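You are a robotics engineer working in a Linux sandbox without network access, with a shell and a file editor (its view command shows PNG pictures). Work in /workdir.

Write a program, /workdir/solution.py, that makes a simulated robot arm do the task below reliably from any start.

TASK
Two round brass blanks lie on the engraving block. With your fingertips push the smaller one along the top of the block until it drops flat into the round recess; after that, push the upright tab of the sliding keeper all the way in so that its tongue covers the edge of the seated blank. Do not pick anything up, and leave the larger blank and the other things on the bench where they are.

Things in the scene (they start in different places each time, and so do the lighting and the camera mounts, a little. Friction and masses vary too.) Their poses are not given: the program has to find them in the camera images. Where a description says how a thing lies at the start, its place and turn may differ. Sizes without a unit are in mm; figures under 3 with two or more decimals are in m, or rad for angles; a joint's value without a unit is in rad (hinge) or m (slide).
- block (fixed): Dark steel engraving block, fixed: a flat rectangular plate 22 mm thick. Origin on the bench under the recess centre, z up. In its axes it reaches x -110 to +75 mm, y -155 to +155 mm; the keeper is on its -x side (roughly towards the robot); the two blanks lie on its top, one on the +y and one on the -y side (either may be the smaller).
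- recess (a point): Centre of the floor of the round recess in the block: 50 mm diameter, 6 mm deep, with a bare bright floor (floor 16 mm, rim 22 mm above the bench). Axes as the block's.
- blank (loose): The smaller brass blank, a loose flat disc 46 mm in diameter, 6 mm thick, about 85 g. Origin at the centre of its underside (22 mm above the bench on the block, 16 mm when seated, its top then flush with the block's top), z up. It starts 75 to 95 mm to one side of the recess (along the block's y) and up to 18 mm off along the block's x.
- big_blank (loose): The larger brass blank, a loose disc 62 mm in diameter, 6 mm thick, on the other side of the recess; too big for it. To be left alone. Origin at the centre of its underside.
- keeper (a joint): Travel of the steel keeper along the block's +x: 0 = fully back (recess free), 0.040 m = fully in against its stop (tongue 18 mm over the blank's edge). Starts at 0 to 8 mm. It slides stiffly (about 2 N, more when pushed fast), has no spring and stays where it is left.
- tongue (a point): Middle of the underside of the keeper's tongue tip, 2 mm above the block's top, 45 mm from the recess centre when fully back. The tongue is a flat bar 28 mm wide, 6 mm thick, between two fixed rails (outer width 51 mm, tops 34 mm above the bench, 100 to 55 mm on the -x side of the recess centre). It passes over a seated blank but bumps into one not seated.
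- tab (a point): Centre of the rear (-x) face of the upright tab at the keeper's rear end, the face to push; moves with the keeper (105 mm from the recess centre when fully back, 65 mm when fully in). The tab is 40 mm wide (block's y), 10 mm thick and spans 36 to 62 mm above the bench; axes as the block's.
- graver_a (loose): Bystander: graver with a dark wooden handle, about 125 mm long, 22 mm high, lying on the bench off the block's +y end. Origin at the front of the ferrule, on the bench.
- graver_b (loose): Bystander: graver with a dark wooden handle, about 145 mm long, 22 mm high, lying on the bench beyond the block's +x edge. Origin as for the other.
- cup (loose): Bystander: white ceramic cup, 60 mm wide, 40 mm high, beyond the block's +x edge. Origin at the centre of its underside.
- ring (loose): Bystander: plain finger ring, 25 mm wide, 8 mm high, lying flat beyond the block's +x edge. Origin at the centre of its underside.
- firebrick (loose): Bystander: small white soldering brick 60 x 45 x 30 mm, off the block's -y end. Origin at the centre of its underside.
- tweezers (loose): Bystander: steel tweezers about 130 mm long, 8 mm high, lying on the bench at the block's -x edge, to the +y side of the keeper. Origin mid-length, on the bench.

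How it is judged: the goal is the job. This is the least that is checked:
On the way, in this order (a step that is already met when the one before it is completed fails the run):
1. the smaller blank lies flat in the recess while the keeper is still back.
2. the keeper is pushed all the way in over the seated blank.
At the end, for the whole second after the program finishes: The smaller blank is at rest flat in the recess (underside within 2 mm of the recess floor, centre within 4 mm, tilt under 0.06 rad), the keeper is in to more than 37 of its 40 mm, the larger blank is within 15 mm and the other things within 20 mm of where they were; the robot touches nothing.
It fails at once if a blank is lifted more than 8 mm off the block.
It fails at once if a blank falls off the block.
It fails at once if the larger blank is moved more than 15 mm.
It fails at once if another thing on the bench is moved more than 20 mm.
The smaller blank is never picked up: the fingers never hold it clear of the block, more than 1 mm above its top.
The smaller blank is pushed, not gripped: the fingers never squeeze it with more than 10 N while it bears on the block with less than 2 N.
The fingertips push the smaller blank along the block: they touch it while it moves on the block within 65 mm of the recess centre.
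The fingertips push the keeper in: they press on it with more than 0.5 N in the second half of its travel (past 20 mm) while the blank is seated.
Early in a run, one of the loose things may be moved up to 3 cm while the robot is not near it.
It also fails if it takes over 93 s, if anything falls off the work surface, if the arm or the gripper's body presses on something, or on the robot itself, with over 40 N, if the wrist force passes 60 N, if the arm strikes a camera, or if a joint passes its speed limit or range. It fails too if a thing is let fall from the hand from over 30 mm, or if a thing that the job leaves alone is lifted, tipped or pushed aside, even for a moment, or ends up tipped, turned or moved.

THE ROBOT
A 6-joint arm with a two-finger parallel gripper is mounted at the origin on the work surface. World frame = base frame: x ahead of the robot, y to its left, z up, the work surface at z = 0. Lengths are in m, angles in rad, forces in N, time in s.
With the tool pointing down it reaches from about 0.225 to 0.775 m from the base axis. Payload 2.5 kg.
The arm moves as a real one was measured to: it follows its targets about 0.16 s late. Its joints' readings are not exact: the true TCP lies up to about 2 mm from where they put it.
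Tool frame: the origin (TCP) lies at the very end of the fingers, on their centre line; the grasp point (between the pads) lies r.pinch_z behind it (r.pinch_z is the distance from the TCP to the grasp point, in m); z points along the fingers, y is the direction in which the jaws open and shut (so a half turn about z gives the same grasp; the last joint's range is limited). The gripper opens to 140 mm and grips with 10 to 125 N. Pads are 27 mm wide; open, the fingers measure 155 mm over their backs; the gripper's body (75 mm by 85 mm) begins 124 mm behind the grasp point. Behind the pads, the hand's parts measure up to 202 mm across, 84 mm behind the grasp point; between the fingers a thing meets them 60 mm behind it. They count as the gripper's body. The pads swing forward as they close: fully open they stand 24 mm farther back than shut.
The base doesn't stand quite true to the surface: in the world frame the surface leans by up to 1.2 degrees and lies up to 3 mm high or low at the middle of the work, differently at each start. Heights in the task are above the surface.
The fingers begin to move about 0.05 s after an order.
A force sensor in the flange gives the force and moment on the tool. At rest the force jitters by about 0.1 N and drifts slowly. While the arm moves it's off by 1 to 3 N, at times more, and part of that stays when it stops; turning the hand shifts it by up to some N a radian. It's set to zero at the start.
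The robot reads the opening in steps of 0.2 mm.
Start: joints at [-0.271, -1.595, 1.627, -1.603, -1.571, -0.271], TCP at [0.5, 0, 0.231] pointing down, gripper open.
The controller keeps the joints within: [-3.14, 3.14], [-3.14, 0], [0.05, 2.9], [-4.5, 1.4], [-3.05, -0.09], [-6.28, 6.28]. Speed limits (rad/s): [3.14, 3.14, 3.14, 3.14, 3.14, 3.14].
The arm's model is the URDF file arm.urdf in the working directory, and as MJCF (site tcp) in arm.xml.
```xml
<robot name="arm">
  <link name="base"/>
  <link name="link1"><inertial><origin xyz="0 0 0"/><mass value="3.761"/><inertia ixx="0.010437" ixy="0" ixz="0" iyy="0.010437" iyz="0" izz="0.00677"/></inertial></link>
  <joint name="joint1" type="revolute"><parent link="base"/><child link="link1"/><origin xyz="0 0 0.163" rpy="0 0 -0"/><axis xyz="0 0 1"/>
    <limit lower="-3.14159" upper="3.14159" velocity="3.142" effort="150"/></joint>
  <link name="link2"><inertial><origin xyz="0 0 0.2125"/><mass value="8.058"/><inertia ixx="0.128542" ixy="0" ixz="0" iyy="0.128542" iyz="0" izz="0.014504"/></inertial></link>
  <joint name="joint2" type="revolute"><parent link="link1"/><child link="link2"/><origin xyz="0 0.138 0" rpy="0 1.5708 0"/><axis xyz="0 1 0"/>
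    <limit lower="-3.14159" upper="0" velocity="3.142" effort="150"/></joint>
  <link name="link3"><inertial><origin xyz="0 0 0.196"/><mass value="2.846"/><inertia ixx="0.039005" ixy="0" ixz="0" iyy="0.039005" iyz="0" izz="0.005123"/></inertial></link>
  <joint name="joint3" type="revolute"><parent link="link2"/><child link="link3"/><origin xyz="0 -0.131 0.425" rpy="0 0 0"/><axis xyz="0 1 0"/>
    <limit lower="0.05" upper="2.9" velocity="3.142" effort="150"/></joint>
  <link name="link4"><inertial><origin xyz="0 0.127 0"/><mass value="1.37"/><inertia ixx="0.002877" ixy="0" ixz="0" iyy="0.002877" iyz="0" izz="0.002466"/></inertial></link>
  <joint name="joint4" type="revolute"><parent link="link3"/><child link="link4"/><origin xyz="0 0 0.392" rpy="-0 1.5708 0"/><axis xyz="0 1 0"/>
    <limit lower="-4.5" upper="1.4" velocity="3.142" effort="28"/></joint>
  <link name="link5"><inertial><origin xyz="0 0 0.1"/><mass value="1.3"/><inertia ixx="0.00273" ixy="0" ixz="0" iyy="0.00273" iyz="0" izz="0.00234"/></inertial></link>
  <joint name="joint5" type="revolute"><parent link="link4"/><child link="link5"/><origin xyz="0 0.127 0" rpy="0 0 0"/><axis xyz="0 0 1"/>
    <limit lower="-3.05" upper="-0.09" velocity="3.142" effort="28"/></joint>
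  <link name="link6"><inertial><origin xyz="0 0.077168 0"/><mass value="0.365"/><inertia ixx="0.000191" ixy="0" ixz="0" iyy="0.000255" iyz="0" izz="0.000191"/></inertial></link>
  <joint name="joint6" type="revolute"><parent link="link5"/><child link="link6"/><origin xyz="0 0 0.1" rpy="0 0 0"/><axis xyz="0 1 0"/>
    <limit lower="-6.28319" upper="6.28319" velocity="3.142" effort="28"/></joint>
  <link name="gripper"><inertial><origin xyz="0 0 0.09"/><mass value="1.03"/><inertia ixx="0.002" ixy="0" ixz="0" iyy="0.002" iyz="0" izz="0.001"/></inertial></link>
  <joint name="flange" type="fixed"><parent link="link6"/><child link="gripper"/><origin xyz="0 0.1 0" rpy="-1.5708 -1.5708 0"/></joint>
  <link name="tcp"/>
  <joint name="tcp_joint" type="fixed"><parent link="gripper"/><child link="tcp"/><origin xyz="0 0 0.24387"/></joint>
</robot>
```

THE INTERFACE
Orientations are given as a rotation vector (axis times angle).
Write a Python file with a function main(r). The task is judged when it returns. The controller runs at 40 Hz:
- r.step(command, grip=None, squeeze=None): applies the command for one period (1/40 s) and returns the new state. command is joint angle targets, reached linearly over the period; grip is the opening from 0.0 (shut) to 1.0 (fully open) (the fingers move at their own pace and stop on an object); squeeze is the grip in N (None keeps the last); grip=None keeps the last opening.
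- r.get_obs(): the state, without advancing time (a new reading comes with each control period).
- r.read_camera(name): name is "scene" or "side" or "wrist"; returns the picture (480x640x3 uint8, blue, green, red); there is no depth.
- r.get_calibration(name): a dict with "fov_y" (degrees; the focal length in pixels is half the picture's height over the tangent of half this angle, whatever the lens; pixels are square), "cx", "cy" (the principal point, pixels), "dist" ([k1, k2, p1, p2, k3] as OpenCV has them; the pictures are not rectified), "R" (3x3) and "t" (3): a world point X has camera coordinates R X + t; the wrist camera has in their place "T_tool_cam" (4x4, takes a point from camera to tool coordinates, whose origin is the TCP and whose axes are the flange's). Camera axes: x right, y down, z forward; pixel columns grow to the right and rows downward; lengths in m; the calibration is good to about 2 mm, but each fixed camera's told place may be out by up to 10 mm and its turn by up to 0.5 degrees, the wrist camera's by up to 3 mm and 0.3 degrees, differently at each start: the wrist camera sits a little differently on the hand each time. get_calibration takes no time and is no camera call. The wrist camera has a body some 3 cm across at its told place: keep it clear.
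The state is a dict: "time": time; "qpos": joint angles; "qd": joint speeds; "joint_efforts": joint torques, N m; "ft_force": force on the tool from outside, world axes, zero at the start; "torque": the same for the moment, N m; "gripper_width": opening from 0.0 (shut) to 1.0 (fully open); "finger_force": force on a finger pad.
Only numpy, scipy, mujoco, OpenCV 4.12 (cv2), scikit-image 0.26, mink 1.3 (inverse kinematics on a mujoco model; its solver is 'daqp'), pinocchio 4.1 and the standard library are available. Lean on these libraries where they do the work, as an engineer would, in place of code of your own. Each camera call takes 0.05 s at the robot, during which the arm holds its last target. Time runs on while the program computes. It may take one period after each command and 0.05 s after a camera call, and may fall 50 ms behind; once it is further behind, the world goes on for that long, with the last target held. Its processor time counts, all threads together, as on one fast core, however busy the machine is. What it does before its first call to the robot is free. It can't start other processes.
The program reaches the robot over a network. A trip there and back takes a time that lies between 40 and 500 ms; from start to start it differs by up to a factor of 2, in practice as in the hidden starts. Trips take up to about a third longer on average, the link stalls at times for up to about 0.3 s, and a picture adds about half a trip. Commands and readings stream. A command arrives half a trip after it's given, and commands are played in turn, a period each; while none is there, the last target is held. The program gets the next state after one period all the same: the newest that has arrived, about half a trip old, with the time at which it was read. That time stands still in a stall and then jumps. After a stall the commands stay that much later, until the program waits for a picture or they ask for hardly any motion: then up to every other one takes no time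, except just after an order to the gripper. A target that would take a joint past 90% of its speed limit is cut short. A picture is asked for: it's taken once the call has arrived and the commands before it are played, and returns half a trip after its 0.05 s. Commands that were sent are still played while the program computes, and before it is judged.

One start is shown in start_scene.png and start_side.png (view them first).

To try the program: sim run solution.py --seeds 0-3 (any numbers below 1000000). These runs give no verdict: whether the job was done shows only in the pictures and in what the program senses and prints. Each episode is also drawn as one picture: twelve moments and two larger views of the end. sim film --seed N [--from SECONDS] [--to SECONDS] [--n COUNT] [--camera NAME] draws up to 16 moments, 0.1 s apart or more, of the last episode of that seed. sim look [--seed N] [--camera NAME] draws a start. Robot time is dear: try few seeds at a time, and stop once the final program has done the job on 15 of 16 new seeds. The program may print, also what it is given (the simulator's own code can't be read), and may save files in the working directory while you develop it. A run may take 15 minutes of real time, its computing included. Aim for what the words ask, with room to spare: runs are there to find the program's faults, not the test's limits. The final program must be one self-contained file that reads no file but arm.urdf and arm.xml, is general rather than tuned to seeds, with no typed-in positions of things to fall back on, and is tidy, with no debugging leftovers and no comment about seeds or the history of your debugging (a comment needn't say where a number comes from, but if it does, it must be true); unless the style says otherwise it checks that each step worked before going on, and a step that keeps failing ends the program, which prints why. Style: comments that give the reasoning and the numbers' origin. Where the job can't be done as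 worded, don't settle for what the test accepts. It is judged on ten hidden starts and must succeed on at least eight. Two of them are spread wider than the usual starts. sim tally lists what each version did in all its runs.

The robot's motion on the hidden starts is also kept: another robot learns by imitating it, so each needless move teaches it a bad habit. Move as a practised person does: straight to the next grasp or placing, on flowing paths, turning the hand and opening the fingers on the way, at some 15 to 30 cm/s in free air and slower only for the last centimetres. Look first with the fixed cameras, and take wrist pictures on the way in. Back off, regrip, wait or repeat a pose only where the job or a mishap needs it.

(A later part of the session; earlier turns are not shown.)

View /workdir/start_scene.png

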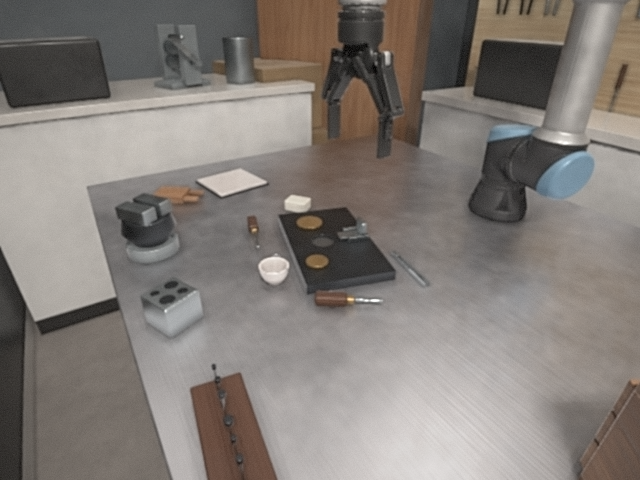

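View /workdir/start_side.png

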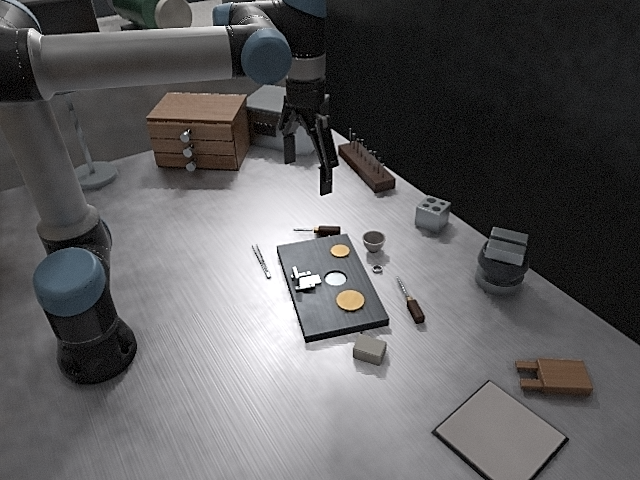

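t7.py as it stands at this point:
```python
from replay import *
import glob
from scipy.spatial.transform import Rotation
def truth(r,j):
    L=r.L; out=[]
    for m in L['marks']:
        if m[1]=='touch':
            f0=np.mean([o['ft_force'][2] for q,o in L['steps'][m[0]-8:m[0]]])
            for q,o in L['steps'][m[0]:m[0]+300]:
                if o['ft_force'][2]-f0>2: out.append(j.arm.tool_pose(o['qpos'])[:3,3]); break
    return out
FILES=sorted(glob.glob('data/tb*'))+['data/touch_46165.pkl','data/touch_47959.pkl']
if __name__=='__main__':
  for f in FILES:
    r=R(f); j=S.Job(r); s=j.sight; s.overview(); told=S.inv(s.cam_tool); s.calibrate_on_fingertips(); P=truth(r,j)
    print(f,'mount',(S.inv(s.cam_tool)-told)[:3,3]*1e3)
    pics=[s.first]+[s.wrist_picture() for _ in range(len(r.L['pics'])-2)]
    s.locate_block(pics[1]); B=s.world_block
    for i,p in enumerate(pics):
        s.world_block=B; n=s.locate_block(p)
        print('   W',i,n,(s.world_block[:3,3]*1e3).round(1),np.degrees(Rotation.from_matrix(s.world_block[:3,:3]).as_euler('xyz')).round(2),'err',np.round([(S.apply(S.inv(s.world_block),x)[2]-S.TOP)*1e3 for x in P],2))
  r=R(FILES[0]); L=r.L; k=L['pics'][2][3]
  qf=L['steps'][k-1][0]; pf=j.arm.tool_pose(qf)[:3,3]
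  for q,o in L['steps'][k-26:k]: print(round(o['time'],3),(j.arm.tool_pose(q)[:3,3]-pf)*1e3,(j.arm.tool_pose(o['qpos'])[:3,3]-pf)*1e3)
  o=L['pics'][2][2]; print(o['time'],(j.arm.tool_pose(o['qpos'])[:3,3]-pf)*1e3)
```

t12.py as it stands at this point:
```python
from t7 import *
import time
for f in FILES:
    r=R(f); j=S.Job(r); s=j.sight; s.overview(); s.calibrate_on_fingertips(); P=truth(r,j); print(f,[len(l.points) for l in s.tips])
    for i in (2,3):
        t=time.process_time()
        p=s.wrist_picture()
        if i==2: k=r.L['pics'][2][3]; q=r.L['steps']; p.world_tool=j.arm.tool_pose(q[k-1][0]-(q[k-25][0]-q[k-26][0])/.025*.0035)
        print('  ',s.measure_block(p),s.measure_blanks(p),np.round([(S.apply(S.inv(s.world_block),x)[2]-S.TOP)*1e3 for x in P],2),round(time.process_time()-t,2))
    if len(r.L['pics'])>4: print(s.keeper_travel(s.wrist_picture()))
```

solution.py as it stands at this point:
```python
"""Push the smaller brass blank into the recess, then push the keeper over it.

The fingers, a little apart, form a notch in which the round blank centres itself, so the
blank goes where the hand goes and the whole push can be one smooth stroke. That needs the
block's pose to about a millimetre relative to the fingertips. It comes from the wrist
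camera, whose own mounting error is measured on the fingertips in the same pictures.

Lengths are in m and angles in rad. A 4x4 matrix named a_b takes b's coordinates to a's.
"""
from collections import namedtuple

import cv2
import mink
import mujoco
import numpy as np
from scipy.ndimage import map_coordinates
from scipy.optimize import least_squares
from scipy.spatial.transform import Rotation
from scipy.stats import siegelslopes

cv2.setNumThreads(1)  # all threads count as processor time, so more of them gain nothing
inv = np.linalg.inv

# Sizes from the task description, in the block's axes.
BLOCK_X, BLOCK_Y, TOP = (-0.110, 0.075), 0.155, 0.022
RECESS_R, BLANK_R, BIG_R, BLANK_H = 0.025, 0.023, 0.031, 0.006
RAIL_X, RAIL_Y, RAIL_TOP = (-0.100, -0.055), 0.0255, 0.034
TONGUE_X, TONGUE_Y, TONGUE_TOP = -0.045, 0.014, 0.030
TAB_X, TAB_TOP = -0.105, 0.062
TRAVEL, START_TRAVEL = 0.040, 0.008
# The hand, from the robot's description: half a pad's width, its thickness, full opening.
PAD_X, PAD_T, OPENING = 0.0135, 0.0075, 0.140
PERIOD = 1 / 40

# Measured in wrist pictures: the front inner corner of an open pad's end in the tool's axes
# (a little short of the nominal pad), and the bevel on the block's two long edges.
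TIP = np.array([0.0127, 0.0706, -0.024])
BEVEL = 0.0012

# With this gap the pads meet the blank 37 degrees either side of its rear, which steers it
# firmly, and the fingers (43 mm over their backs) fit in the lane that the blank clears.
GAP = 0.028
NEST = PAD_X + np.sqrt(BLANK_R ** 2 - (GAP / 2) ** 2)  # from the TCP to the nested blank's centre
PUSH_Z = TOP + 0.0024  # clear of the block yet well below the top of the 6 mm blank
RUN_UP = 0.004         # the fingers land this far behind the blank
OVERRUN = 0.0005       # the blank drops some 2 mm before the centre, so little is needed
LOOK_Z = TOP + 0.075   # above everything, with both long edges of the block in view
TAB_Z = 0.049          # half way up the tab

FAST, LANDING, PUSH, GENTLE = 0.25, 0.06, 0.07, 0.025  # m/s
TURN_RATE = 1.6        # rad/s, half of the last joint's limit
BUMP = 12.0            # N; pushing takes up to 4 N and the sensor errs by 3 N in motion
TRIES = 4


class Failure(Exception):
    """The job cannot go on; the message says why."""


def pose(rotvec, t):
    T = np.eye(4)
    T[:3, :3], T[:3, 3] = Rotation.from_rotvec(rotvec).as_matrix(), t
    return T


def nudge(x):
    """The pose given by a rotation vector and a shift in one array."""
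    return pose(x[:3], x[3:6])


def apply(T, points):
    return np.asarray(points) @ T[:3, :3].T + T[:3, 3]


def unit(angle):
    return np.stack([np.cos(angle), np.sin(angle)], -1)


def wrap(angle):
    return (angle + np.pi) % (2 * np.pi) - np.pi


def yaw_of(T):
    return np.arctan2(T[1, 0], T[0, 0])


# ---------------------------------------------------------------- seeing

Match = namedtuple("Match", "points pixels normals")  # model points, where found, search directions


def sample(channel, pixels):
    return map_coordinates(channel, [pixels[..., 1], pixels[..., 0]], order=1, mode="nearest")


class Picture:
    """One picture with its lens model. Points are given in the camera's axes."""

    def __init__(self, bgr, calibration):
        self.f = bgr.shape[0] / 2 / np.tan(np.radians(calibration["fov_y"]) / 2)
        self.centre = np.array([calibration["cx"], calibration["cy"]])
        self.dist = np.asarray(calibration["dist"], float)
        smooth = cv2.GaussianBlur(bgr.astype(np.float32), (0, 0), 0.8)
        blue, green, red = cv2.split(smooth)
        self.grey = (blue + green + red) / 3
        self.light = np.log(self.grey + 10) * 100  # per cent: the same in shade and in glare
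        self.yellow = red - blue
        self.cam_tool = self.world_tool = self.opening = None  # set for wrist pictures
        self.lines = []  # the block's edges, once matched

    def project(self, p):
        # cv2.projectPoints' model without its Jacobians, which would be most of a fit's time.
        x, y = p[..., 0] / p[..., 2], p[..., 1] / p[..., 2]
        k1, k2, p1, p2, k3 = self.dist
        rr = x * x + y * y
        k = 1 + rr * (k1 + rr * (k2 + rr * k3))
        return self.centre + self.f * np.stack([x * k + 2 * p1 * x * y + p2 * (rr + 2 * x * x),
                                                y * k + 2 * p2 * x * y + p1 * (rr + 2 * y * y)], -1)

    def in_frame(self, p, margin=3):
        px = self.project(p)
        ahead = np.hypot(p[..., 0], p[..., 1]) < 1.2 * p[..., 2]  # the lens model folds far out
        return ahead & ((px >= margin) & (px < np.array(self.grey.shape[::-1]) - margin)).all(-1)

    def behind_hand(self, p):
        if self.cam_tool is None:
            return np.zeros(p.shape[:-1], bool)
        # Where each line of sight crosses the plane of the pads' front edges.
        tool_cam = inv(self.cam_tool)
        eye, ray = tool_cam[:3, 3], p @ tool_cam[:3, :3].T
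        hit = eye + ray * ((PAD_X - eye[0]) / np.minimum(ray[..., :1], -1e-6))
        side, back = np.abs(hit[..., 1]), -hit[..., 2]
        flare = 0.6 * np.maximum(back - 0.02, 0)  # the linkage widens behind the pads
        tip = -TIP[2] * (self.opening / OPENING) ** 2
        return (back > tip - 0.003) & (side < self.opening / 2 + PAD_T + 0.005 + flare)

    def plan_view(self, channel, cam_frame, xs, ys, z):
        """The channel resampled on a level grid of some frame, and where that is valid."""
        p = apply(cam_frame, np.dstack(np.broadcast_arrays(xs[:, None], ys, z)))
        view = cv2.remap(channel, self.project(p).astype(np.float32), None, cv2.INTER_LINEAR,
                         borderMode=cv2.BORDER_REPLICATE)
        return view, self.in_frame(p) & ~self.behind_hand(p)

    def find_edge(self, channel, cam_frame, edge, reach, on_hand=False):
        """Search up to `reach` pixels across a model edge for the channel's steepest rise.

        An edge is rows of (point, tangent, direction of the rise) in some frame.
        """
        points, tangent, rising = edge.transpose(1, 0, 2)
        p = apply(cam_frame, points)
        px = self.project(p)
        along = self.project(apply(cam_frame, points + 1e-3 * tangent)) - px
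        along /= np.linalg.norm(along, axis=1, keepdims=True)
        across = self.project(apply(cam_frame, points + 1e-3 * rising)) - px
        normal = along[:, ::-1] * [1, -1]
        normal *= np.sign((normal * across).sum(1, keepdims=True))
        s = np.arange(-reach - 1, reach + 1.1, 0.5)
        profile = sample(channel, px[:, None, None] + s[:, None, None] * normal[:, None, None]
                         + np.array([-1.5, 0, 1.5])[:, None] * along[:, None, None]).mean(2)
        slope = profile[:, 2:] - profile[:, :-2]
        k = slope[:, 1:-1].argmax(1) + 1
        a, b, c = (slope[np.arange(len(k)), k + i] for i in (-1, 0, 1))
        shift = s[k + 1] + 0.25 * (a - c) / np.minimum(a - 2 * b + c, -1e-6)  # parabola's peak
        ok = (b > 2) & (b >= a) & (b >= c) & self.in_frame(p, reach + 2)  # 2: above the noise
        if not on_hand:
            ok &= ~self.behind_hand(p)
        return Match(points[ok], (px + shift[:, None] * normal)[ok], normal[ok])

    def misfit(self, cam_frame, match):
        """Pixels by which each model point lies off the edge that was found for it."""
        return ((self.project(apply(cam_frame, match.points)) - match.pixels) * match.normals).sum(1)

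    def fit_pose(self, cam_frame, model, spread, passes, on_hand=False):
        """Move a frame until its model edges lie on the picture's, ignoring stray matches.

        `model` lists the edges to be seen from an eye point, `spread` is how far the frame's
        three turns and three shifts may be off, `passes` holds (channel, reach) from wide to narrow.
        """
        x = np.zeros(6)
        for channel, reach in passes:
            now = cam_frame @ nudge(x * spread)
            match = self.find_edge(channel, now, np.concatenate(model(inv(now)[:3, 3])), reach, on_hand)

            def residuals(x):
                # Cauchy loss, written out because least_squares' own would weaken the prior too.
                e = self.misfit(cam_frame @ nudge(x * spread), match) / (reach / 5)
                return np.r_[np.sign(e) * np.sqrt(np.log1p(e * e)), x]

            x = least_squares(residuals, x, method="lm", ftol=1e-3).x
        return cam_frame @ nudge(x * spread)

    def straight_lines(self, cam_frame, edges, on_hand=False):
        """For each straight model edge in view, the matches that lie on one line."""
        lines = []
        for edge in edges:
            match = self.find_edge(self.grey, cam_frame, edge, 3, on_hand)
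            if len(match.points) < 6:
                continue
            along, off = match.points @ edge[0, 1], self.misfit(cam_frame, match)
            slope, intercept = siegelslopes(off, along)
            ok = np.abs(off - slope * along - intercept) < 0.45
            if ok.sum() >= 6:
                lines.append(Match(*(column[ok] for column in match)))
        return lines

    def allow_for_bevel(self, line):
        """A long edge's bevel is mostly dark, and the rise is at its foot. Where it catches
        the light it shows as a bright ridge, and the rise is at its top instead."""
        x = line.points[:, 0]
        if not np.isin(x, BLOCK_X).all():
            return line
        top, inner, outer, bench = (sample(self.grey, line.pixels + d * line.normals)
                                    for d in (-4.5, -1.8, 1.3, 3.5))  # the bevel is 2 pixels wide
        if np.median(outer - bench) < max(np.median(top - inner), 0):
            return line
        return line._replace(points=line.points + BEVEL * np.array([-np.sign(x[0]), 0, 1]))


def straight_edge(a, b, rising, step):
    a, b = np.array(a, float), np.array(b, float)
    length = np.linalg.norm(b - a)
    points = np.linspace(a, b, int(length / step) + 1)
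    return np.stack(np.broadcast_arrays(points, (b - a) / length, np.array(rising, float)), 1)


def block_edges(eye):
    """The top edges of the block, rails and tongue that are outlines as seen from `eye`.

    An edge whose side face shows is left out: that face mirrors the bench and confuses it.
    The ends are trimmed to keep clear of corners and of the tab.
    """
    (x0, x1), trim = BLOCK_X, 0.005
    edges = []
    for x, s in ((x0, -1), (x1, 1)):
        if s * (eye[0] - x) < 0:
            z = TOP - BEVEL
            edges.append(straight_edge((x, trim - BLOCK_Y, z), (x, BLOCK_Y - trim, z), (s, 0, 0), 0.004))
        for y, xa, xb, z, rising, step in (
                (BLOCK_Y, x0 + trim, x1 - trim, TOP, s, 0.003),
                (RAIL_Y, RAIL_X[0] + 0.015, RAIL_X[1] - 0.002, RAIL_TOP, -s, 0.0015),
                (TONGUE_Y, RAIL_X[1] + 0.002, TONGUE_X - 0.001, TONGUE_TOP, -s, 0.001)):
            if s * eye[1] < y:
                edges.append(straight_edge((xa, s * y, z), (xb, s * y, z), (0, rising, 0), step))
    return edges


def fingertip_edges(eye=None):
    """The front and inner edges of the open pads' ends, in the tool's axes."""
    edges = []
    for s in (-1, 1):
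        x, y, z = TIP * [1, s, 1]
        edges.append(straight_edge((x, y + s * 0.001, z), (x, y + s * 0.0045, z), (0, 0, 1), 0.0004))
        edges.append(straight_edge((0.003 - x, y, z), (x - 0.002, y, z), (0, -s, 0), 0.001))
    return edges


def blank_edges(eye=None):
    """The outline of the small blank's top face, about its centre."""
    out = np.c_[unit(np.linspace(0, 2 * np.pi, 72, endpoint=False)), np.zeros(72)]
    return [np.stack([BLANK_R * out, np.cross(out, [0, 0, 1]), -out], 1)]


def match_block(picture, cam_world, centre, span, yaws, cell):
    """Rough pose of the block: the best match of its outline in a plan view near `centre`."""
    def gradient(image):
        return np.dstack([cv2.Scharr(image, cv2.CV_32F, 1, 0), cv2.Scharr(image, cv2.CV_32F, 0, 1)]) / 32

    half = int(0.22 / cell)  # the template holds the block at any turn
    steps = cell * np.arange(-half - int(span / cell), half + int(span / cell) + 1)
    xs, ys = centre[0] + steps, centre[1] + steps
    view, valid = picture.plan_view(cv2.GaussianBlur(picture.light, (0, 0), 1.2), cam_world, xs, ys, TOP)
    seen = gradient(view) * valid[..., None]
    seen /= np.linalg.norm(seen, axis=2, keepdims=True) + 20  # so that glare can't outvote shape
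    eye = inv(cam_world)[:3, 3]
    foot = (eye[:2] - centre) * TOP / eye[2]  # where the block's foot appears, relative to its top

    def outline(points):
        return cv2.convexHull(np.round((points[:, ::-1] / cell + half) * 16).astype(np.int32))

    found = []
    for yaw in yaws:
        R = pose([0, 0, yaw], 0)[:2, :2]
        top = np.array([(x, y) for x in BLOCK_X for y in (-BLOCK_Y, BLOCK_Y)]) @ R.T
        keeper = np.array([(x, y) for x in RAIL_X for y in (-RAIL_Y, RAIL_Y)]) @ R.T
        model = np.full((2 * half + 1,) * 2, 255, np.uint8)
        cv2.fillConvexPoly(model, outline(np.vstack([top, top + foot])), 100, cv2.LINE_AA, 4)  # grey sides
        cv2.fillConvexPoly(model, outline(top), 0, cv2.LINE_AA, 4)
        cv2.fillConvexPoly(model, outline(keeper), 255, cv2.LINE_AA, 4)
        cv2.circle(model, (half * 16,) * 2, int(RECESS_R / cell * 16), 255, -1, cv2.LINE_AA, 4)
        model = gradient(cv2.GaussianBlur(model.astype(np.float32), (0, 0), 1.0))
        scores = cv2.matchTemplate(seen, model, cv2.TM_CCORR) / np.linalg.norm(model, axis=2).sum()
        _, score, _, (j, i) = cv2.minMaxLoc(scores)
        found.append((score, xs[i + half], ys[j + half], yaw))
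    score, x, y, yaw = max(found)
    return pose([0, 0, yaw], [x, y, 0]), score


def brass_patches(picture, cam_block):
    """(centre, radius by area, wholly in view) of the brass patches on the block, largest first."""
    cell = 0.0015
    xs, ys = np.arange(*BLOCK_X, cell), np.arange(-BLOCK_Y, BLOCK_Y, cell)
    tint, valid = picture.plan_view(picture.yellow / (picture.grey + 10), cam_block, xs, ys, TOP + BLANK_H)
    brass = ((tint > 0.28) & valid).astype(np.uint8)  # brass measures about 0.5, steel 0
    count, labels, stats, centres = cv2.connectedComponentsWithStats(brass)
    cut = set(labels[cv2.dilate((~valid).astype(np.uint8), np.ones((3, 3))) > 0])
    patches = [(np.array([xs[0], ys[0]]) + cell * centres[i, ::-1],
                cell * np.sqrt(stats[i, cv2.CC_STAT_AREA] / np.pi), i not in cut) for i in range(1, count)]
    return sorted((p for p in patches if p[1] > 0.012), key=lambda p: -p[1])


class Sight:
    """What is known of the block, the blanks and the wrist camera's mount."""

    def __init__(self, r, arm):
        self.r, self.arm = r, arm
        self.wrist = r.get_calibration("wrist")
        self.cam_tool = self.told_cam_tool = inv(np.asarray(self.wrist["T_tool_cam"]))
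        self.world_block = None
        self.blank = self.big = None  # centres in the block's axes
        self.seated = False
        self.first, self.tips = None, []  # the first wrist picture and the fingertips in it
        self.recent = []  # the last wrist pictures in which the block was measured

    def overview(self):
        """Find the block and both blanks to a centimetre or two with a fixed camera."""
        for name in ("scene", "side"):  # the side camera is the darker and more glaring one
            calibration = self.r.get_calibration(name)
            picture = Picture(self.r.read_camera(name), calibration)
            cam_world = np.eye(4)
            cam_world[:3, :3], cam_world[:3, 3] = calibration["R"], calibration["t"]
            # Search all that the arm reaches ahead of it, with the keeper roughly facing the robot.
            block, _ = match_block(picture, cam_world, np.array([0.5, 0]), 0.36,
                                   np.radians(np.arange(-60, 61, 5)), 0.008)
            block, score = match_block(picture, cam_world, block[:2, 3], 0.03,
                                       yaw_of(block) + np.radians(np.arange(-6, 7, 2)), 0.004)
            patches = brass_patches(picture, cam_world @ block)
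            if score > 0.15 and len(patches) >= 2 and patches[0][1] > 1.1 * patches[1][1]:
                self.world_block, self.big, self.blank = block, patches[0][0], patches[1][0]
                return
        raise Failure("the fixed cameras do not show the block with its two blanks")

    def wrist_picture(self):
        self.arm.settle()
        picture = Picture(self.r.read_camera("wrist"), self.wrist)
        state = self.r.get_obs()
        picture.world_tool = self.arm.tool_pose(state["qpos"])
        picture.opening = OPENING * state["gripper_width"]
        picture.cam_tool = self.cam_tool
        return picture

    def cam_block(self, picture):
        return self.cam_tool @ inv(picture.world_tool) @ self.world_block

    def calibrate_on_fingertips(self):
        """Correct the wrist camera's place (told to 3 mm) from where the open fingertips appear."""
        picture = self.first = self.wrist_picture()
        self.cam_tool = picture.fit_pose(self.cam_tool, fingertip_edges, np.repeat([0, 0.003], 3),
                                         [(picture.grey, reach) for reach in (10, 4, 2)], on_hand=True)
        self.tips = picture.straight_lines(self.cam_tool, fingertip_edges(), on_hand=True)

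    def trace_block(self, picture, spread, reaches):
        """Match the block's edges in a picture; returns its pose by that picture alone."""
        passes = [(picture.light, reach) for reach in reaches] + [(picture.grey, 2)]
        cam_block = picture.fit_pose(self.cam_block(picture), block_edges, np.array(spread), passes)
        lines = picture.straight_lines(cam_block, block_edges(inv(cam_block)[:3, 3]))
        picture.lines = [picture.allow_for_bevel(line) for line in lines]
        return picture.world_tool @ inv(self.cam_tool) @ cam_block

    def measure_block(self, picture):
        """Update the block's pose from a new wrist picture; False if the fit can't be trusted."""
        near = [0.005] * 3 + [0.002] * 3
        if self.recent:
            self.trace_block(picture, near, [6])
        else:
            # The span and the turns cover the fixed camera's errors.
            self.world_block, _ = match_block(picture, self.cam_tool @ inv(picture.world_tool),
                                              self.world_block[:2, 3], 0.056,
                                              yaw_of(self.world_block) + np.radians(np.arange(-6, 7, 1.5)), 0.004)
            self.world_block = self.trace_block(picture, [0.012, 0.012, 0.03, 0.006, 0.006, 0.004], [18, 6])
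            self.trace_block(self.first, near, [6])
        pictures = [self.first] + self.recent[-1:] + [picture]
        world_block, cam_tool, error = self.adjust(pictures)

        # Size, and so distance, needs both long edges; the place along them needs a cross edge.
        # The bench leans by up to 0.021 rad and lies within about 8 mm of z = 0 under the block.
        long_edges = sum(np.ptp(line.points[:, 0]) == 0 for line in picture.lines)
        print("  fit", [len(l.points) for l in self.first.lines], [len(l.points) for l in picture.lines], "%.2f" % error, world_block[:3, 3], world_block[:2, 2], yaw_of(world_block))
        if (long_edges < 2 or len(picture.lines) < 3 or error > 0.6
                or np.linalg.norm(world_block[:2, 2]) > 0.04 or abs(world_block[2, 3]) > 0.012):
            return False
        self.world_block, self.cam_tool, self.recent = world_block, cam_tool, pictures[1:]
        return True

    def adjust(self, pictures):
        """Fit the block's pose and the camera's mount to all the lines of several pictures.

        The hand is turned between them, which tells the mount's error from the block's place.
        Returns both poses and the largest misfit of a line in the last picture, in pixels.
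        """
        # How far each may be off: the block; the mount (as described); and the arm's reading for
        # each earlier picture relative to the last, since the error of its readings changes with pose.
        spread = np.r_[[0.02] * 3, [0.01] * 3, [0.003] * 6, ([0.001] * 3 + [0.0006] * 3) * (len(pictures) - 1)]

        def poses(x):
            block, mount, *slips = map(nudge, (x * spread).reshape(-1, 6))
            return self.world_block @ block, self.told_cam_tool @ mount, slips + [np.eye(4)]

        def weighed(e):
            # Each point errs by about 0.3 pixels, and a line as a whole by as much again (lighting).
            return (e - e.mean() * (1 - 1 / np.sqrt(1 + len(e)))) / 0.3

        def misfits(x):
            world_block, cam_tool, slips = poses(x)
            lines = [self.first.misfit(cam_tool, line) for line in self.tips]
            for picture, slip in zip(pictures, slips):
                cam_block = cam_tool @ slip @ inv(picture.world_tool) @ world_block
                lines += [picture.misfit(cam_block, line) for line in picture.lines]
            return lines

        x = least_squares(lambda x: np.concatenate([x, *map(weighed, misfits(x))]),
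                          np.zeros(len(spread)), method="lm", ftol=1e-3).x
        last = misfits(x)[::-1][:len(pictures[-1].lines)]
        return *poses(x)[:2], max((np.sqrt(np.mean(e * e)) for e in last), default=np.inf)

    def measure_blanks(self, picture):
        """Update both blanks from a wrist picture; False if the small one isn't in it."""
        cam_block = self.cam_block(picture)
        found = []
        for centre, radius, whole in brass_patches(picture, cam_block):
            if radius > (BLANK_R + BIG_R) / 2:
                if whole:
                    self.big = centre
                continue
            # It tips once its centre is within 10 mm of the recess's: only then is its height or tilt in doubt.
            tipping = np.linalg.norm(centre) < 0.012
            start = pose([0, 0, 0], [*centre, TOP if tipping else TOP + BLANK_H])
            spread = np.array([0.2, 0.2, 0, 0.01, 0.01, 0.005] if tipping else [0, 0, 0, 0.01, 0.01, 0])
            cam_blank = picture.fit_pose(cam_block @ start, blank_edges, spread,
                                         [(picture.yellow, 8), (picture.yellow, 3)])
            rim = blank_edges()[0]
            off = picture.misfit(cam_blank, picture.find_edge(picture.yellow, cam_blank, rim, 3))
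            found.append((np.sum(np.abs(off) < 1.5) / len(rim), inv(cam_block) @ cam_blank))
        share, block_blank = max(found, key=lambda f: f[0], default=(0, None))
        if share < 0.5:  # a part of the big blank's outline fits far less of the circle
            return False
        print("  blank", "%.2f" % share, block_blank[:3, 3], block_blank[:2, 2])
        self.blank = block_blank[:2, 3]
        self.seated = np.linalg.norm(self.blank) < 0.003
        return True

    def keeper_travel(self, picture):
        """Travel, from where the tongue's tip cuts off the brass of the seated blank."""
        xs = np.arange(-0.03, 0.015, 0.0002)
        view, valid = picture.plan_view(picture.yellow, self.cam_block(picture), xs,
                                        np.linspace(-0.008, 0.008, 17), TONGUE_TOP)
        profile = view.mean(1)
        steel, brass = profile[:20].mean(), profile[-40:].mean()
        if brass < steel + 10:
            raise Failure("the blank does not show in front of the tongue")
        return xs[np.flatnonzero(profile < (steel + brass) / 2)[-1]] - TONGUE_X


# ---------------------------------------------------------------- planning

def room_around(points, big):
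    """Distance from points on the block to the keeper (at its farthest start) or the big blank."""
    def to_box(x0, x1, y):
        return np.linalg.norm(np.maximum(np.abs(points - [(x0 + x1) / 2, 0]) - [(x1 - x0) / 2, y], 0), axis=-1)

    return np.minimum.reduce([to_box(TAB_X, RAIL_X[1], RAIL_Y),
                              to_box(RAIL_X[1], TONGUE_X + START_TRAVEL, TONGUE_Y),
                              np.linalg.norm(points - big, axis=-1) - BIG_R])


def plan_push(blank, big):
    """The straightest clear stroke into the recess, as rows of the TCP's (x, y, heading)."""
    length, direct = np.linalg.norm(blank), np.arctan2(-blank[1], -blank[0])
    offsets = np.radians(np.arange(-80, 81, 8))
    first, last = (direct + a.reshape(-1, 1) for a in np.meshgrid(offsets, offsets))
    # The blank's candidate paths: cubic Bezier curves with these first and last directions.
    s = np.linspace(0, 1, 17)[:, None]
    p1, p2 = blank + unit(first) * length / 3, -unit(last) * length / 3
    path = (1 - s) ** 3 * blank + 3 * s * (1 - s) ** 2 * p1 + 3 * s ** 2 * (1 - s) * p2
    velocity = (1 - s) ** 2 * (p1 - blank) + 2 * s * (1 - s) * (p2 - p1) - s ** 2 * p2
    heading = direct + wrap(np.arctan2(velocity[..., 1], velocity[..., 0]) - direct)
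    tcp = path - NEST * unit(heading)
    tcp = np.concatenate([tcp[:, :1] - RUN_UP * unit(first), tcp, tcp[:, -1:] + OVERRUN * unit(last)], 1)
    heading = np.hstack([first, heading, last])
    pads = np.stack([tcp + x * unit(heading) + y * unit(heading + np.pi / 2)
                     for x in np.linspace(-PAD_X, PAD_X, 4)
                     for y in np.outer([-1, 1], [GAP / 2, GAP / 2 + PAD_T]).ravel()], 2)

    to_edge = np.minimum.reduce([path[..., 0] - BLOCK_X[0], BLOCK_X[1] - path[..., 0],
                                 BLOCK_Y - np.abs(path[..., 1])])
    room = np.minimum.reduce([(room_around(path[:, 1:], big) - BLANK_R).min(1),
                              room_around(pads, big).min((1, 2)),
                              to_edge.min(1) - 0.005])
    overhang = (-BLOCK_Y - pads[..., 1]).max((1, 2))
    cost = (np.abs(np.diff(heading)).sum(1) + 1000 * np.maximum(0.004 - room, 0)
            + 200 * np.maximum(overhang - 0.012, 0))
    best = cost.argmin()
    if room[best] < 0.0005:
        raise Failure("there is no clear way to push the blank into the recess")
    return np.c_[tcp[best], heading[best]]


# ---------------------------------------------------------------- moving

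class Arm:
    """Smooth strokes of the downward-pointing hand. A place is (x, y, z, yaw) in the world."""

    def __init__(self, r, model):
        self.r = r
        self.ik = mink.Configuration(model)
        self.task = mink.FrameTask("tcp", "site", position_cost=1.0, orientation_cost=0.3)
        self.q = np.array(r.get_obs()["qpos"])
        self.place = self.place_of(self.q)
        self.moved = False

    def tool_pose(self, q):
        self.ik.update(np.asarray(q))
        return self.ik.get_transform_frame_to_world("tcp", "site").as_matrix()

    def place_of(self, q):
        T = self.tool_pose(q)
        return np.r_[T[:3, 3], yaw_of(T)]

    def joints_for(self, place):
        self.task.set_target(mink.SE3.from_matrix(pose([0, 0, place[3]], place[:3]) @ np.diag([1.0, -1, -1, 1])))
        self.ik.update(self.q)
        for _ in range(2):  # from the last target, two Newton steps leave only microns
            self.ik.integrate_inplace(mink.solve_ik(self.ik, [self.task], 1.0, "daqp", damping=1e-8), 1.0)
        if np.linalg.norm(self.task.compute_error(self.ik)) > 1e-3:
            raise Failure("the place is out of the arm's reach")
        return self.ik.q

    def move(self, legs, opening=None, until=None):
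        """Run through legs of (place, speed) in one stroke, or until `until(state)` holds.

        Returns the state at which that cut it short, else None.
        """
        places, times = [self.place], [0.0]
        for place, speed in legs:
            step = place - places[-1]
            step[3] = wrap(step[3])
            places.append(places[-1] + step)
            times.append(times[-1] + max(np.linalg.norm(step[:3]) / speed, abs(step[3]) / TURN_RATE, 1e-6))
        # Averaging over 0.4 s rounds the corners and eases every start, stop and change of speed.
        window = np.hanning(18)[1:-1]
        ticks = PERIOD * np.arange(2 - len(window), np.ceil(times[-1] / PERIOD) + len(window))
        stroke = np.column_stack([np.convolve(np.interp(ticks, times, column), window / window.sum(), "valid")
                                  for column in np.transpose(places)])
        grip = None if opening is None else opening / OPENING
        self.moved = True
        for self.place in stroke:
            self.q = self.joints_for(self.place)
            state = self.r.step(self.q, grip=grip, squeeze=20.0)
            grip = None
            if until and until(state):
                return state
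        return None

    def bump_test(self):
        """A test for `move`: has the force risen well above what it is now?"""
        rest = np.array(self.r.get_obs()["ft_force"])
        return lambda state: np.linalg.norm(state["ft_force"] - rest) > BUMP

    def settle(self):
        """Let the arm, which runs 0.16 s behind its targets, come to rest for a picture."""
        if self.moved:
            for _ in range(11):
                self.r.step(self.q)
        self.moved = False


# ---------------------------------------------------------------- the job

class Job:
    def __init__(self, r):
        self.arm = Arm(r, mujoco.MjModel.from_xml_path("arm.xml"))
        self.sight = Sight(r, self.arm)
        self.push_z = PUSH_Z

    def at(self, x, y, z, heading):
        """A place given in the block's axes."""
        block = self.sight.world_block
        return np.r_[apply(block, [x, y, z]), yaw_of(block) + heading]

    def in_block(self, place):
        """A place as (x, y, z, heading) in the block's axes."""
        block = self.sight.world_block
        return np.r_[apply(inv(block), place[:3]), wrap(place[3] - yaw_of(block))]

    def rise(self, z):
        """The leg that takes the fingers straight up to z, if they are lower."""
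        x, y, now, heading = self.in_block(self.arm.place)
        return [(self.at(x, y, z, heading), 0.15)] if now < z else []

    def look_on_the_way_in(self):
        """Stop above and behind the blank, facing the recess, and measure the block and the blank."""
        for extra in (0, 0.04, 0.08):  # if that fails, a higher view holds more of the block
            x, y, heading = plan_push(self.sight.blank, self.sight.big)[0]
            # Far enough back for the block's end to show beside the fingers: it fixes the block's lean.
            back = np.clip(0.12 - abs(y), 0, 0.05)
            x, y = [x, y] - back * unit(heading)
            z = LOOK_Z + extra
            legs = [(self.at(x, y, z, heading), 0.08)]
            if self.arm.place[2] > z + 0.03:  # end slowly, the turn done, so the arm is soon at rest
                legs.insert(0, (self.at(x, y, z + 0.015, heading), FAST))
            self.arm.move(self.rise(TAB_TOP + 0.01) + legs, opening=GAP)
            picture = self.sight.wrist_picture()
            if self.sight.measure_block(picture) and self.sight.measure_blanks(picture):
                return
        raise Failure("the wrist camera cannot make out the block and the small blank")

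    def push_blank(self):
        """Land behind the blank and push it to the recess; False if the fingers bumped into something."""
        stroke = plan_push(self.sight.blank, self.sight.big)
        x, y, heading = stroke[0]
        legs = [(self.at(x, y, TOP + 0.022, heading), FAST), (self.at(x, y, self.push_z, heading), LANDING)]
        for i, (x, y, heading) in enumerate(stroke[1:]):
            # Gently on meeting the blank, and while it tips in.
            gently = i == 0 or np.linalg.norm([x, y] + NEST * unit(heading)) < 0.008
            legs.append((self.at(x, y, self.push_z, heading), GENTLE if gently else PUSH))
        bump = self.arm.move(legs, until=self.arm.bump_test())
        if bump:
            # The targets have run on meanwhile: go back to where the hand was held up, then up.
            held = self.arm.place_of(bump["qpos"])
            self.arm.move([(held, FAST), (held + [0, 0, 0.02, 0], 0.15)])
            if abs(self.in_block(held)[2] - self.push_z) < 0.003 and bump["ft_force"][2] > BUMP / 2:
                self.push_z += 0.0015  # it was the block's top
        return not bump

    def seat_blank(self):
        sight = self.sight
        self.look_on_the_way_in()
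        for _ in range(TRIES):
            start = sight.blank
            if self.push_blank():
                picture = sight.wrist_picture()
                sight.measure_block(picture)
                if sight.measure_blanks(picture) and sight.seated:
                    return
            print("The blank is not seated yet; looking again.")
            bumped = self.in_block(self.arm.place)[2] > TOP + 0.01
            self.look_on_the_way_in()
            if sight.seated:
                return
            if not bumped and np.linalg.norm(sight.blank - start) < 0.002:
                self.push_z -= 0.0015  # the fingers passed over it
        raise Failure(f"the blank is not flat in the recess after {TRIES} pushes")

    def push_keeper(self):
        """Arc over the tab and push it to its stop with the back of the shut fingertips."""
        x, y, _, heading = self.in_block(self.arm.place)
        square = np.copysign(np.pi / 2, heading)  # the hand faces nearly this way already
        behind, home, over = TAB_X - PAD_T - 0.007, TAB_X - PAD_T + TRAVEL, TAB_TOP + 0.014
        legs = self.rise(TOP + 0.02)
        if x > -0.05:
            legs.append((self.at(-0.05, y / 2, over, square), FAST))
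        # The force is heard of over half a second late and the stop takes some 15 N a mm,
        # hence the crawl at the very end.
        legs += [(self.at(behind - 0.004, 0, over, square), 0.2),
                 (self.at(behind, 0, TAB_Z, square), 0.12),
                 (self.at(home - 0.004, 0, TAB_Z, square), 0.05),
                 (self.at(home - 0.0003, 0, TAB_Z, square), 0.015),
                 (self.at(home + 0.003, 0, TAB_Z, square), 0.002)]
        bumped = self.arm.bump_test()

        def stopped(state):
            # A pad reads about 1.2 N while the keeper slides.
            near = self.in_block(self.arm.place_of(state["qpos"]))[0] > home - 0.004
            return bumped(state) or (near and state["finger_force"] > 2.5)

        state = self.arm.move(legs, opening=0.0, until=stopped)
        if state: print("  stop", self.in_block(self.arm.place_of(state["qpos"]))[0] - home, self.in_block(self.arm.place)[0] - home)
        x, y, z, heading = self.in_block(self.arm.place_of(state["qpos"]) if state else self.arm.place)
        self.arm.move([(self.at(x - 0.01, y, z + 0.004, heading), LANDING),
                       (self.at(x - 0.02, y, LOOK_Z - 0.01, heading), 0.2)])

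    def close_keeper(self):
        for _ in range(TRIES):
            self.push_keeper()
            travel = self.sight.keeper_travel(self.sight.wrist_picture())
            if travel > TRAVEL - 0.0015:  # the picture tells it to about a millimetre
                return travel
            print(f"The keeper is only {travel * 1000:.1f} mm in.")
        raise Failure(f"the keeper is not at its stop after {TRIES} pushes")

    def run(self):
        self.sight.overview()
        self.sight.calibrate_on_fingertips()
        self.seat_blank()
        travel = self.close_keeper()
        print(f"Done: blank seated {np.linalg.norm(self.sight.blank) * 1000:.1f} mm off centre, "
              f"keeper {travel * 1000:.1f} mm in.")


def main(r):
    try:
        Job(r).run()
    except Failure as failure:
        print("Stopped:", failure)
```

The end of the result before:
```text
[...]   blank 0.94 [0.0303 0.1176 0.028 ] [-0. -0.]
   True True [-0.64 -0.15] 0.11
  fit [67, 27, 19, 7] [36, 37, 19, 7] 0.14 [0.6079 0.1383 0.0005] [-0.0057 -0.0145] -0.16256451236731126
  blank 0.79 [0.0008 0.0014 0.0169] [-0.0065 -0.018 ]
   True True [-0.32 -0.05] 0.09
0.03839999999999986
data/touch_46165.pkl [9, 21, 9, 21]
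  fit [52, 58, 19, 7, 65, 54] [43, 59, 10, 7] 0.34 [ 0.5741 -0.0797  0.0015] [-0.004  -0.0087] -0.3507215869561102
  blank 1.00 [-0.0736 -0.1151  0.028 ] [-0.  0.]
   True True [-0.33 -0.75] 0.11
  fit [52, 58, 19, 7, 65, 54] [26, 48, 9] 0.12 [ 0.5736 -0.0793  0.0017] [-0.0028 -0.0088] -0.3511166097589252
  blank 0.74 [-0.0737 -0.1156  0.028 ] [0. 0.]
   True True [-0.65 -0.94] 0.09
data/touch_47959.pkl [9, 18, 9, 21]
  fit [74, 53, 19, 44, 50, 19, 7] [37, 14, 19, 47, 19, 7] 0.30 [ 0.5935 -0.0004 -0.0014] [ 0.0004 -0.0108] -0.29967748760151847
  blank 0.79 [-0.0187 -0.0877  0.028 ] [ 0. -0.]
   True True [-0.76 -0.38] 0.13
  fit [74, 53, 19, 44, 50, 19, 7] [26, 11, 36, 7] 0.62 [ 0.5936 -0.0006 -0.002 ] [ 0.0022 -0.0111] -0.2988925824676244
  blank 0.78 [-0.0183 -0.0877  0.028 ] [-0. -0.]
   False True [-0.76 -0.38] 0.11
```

```bash
cd /workdir; cat > t13.py <<'EOF'
from t7 import *
import io,contextlib
def name(l):
    p=l.points
    if np.ptp(p[:,0])==0: return 'L%+d'%np.sign(p[0,0])
    return {0.155:'E',0.0255:'R',0.014:'T'}[round(abs(p[0,1]),4)]+'%+d'%np.sign(p[0,1])
def report(s,p):
    B,ct,_=s.adjust([s.first]+s.recent[:-1]+[p]); T=ct@S.inv(p.world_tool)@B
    return 'eye',(S.inv(T)[:2,3]*1e3).round(),' '.join('%s:%d(%.2f/%.2f)'%(name(l),len(l.points),p.misfit(T,l).mean(),p.misfit(T,l).std()) for l in p.lines)
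if __name__=='__main__':
  for f in FILES:
    r=R(f); j=S.Job(r); s=j.sight; s.overview(); s.calibrate_on_fingertips(); print(f)
    for i in range(2,len(r.L['pics'])):
        p=s.wrist_picture()
        if i==2: k=r.L['pics'][2][3]; q=r.L['steps']; p.world_tool=j.arm.tool_pose(q[k-1][0]-(q[k-25][0]-q[k-26][0])/.025*.0035)
        with contextlib.redirect_stdout(io.StringIO()): ok=s.measure_block(p)
        if not ok: s.recent=s.recent[-1:]+[p]
        print('  ',ok,*report(s,p))
EOF
python3 t13.py
```

```text
data/tb_43518.pkl
   True eye [  4. -65.] L-1:36(-0.14/0.07) E-1:26(0.48/0.10) L+1:36(-0.11/0.08) T+1:7(-0.36/0.01)
   True eye [29. 43.] L-1:19(-0.11/0.07) R-1:7(-0.13/0.10) T-1:7(-0.20/0.06) L+1:40(0.09/0.10)
   True eye [-71.  79.] L-1:39(0.07/0.17) T-1:7(0.06/0.04) L+1:66(0.18/0.12)
data/tb_45193.pkl
   False eye [ 32. -16.] L-1:38(-0.37/0.08) R-1:19(-1.21/0.10) L+1:49(-0.34/0.07) R+1:19(-0.35/0.04) T+1:7(-0.78/0.02)
   True eye [25. 50.] L-1:20(-0.26/0.13) R-1:19(0.02/0.12) T-1:7(-0.29/0.19) L+1:40(-0.20/0.13)
   True eye [-69.  84.] L-1:39(-0.11/0.19) T-1:7(0.07/0.05) L+1:63(-0.11/0.19)
data/tb_45684.pkl
   False eye [-21. -12.] L-1:42(-0.21/0.14) R-1:16(-0.45/0.11) T-1:7(-0.59/0.02) L+1:44(-0.07/0.11) R+1:19(-0.26/0.08) T+1:7(-0.71/0.05)
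   True eye [-30. -51.] L-1:31(-0.04/0.17) L+1:35(0.09/0.08) R+1:19(0.02/0.13) T+1:7(-0.04/0.12)
   False eye [-122.  -84.] L+1:38(0.06/0.10)
data/tb_45886.pkl
   False eye [-37.  37.] L-1:49(-0.67/0.10) R-1:19(-0.39/0.11) T-1:7(-0.27/0.04) L+1:19(-0.45/0.16) E+1:48(0.56/0.07)
   True eye [-14. -57.] L-1:31(-0.24/0.09) L+1:39(-0.24/0.10) T+1:7(-0.05/0.03)
data/tb_49793.pkl
   True eye [ 0. 80.] L-1:30(0.01/0.09) L+1:40(0.10/0.07) E+1:51(-0.19/0.03)
   True eye [-36. -38.] L-1:36(-0.00/0.11) L+1:37(0.04/0.07) R+1:19(0.12/0.08) T+1:7(-0.13/0.03)
   False eye [-118.  -74.] L+1:47(-0.06/0.11)
data/touch_46165.pkl
   True eye [-35. -99.] L-1:43(-0.18/0.08) E-1:59(0.24/0.13) L+1:10(-0.33/0.07) R+1:7(-0.25/0.10)
   True eye [-28. -93.] L-1:26(-0.10/0.07) E-1:48(0.02/0.09) L+1:9(-0.09/0.05)
data/touch_47959.pkl
   True eye [ 13. -16.] L-1:37(-0.21/0.10) E-1:14(0.25/0.07) R-1:19(-0.28/0.06) L+1:47(-0.28/0.10) R+1:19(-0.25/0.06) T+1:7(-0.17/0.03)
   False eye [ 12. -42.] L-1:26(-0.29/0.09) E-1:11(0.62/0.07) L+1:36(-0.35/0.11) T+1:7(-0.42/0.02)
```

```bash
cd /workdir; python3 - <<'EOF'
s=open('solution.py').read()
def rep(a,b):
    global s
    assert s.count(a)==1,a
    s=s.replace(a,b)
rep("""BEVEL = 0.0012
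""","""BEVEL = 0.0012
FACE_R = 0.0225  # likewise measured: the blank's top face, inside its chamfer
""")
rep("np.stack([BLANK_R * out,","np.stack([FACE_R * out,")
rep("            if s * eye[1] < y:","            if s * eye[1] < y - 0.015:")
rep("""        if (long_edges < 2 or len(picture.lines) < 3 or error > 0.6
""","""        if (long_edges < 2 or len(picture.lines) < 3 or error > 1.0
""")
rep("""        return picture.world_tool @ inv(self.cam_tool) @ cam_block
""","""        return cam_block
""")
rep("""            self.world_block = self.trace_block(picture, [0.012, 0.012, 0.03, 0.006, 0.006, 0.004], [18, 6])
""","""            cam_block = self.trace_block(picture, [0.012, 0.012, 0.03, 0.006, 0.006, 0.004], [18, 6])
            self.world_block = picture.world_tool @ inv(self.cam_tool) @ cam_block
""")
rep("""        view, valid = picture.plan_view(picture.yellow, self.cam_block(picture), xs,
                                        np.linspace(-0.008, 0.008, 17), TONGUE_TOP)
""","""        cam_block = self.trace_block(picture, [0.001] * 6, [4])
        view, _ = picture.plan_view(picture.yellow, cam_block, xs, np.linspace(-0.008, 0.008, 17), TONGUE_TOP)
""")
rep("""        self.seated = np.linalg.norm(self.blank) < 0.003
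""","""        # Flat, it has 2 mm of play; with one side still on the rim it leans 6 / 46 = 0.13 rad.
        self.seated = np.linalg.norm(self.blank) < 0.0035 and np.linalg.norm(block_blank[:2, 2]) < 0.065
""")
rep("back = np.clip(0.12 - abs(y), 0, 0.05)","back = np.clip(0.125 - abs(y), 0, 0.05)")
rep("PUSH_Z = TOP + 0.0024","PUSH_Z = TOP + 0.0022")
open('solution.py','w').write(s)
EOF
python3 t12.py | grep -v fit; cat > tag.py <<'EOF'
TAG='v2'
EOF
cat solution.py rec.py tag.py > dev.py; sim run dev.py --seeds 0,8,11,17,20,24
```

```text
data/tb_43518.pkl [9, 21, 9, 21]
  blank 1.00 [-0.0163 -0.0929  0.028 ] [-0.  0.]
   True True [-0.84 -0.61] 0.12
  blank 0.81 [-0.0001  0.0009  0.0212] [-0.0178  0.0019]
   True True [-0.91 -0.82] 0.1
0.03959999999999985
data/tb_45193.pkl [9, 20, 9, 21]
  blank 1.00 [-0.0081 -0.0676  0.028 ] [-0. -0.]
   True True [0.3 0.6] 0.1
  blank 0.86 [0.0019 0.0019 0.0239] [ 0.032  -0.0419]
   True True [0.71 0.89] 0.1
0.038999999999999854
data/tb_45684.pkl [9, 21, 9, 21]
  blank 1.00 [0.0025 0.0429 0.028 ] [-0.  0.]
   True True [-1.19 -1.3 ] 0.13
  blank 0.82 [-0.0006 -0.0004  0.0227] [ 0.0303 -0.0049]
   True True [-0.86 -1.01] 0.09
0.03639999999999987
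data/tb_45886.pkl [17, 9, 21]
  blank 1.00 [-0.0706  0.0834  0.028 ] [-0.  0.]
   True True [0.43 0.82] 0.13
  blank 0.85 [ 0.0006 -0.0017  0.0221] [ 0.0101 -0.0185]
   True True [-0.44 -0.42] 0.09
data/tb_49793.pkl [9, 20, 9, 21]
  blank 1.00 [0.0304 0.1173 0.028 ] [0. 0.]
   True True [-0.64 -0.16] 0.11
  blank 0.79 [0.     0.0006 0.0218] [-0.0094 -0.0204]
   True True [-0.32 -0.05] 0.09
0.03759999999999986
data/touch_46165.pkl [9, 21, 9, 21]
  blank 1.00 [-0.0736 -0.1151  0.028 ] [-0.  0.]
   True True [-0.33 -0.75] 0.14
  blank 0.93 [-0.0733 -0.1154  0.028 ] [0. 0.]
   True True [-0.65 -0.94] 0.1
data/touch_47959.pkl [9, 18, 9, 21]
  blank 0.83 [-0.0186 -0.0874  0.028 ] [ 0. -0.]
   True True [-0.77 -0.39] 0.12
  blank 0.83 [-0.0186 -0.0873  0.028 ] [0. 0.]
   True True [-0.26  0.16] 0.11
seed 0: ran (14.07 s, 0.27 s of it while the program computed)
  peaks (forces smoothed over 0.04 s; joint_speed as a share of its limit): {'wrist_N': 20.74, 'joint_speed': 0.37}
  printed:
      fit [52, 58, 19, 7, 65, 54] [42, 59, 10, 7] 0.31 [ 0.574  -0.0798  0.0013] [-0.0036 -0.0081] -0.35081543198506393
      blank 1.00 [-0.0735 -0.1151  0.028 ] [-0.  0.]
      fit [52, 58, 19, 7, 65, 54] [11, 48] 0.23 [ 0.5724 -0.0793  0.0016] [ 0.0003 -0.0099] -0.3517131363887685
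      blank 0.79 [-0.0008  0.0024  0.0233] [-0.015  -0.0169]
      stop -0.0012278941045735514 0.0009347959663845995
    Done: blank seated 2.5 mm off centre, keeper 40.2 mm in.
    key 46165
seed 8: ran (15.24 s, 0.28 s of it while the program computed)
  peaks (forces smoothed over 0.04 s; joint_speed as a share of its limit): {'wrist_N': 17.86, 'joint_speed': 0.28}
  printed:
      fit [35, 59, 76, 52, 19, 7] [54, 19, 7, 11, 52] 0.72 [ 0.5413  0.0931 -0.0019] [0.0124 0.0068] 0.189349166569887
      blank 1.00 [-0.0707  0.0834  0.028 ] [ 0. -0.]
      fit [35, 59, 76, 52, 19, 7] [31, 40, 7] 0.21 [ 0.5424  0.0935 -0.0008] [0.0088 0.0042] 0.18921699063761524
      blank 0.82 [ 0.0011 -0.0014  0.022 ] [ 0.0056 -0.0083]
      stop 0.0007480400733098358 0.0024663967427996647
    Done: blank seated 1.7 mm off centre, keeper 39.0 mm in.
    key 45886
seed 11: ran (14.1 s, 0.25 s of it while the program computed)
  peaks (forces smoothed over 0.04 s; joint_speed as a share of its limit): {'wrist_N': 13.91, 'joint_speed': 0.6}
  printed:
      fit [58, 28, 52, 46, 19, 7] [34, 42, 40] 0.28 [ 0.5786  0.0967 -0.0037] [-0.0074  0.0078] -0.34040091693912905
      blank 1.00 [0.0219 0.0577 0.028 ] [0. 0.]
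      fit [58, 28, 52, 46, 19, 7] [42, 38, 19, 7] 0.11 [ 0.5789  0.0962 -0.0038] [-0.0077  0.0084] -0.34103219807259333
      blank 0.82 [-0.0008 -0.0006  0.0224] [ 0.0262 -0.0232]
      stop 0.0004065695187412677 0.002002657689947479
    Done: blank seated 1.0 mm off centre, keeper 39.2 mm in.
    key 45870
seed 17: ran (13.46 s, 0.28 s of it while the program computed)
  peaks (forces smoothed over 0.04 s; joint_speed as a share of its limit): {'wrist_N': 13.89, 'joint_speed': 0.54}
  printed:
      fit [59, 59, 19, 7, 73, 59] [46, 30, 53] 0.08 [ 0.5416 -0.1135 -0.0006] [-0.0012 -0.0165] -0.1038522853722113
      blank 1.00 [-0.0238  0.1119  0.028 ] [ 0. -0.]
      fit [59, 59, 19, 7, 73, 59] [34, 38, 13, 7] 0.16 [ 0.5427 -0.1139 -0.0004] [-0.0024 -0.0156] -0.10305757094624221
      blank 0.79 [0.0001 0.0002 0.022 ] [-0.0067  0.001 ]
      stop 0.0005904382691916121 0.0019129872732203401
    Done: blank seated 0.3 mm off centre, keeper 39.4 mm in.
    key 44355
seed 20: ran (14.6 s, 0.24 s of it while the program computed)
  peaks (forces smoothed over 0.04 s; joint_speed as a share of its limit): {'wrist_N': 16.45, 'joint_speed': 0.54}
  printed:
      fit [66, 59, 19, 7, 76, 59] [33, 19, 7, 44, 16] 0.50 [ 0.6014 -0.0759  0.0013] [-0.0104  0.017 ] 0.0031232351983147355
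      blank 1.00 [0.004  0.0495 0.028 ] [-0. -0.]
      fit [66, 59, 19, 7, 76, 59] [32, 36, 19, 7] 0.19 [ 0.602  -0.0767  0.0021] [-0.0121  0.0178] 0.004041306020307648
      blank 0.82 [ 0.     -0.0007  0.0212] [ 0.0035 -0.0183]
      stop 0.000703945660796651 0.0024434575671343495
    Done: blank seated 0.7 mm off centre, keeper 39.4 mm in.
    key 47349
seed 24: ran (13.66 s, 0.28 s of it while the program computed)
  peaks (forces smoothed over 0.04 s; joint_speed as a share of its limit): {'wrist_N': 13.44, 'joint_speed': 0.59}
  printed:
      fit [65, 59, 19, 7, 74, 59] [33, 39, 41] 0.39 [ 0.5571 -0.1166 -0.0008] [-0.0152 -0.014 ] -0.0061710247224155195
      blank 1.00 [ 0.0362 -0.1019  0.028 ] [ 0. -0.]
      fit [65, 59, 19, 7, 74, 59] [34, 19, 7, 38] 0.16 [ 0.5564 -0.1164 -0.0006] [-0.0142 -0.0148] -0.007260150536400473
      blank 0.79 [ 0.0005 -0.0008  0.0207] [-0.0037  0.0357]
      stop -3.240435185244972e-05 0.0012950703987096024
    Done: blank seated 0.9 mm off centre, keeper 39.8 mm in.
    key 48286
seed 0 drawn, picture: /workdir/pics/film_17_0.png
seed 8 drawn, picture: /workdir/pics/film_17_8.png
seed 11 drawn, picture: /workdir/pics/film_17_11.png
seed 17 drawn, picture: /workdir/pics/film_17_17.png
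seed 20 drawn, picture: /workdir/pics/film_17_20.png
seed 24 drawn, picture: /workdir/pics/film_17_24.png
6 run
```

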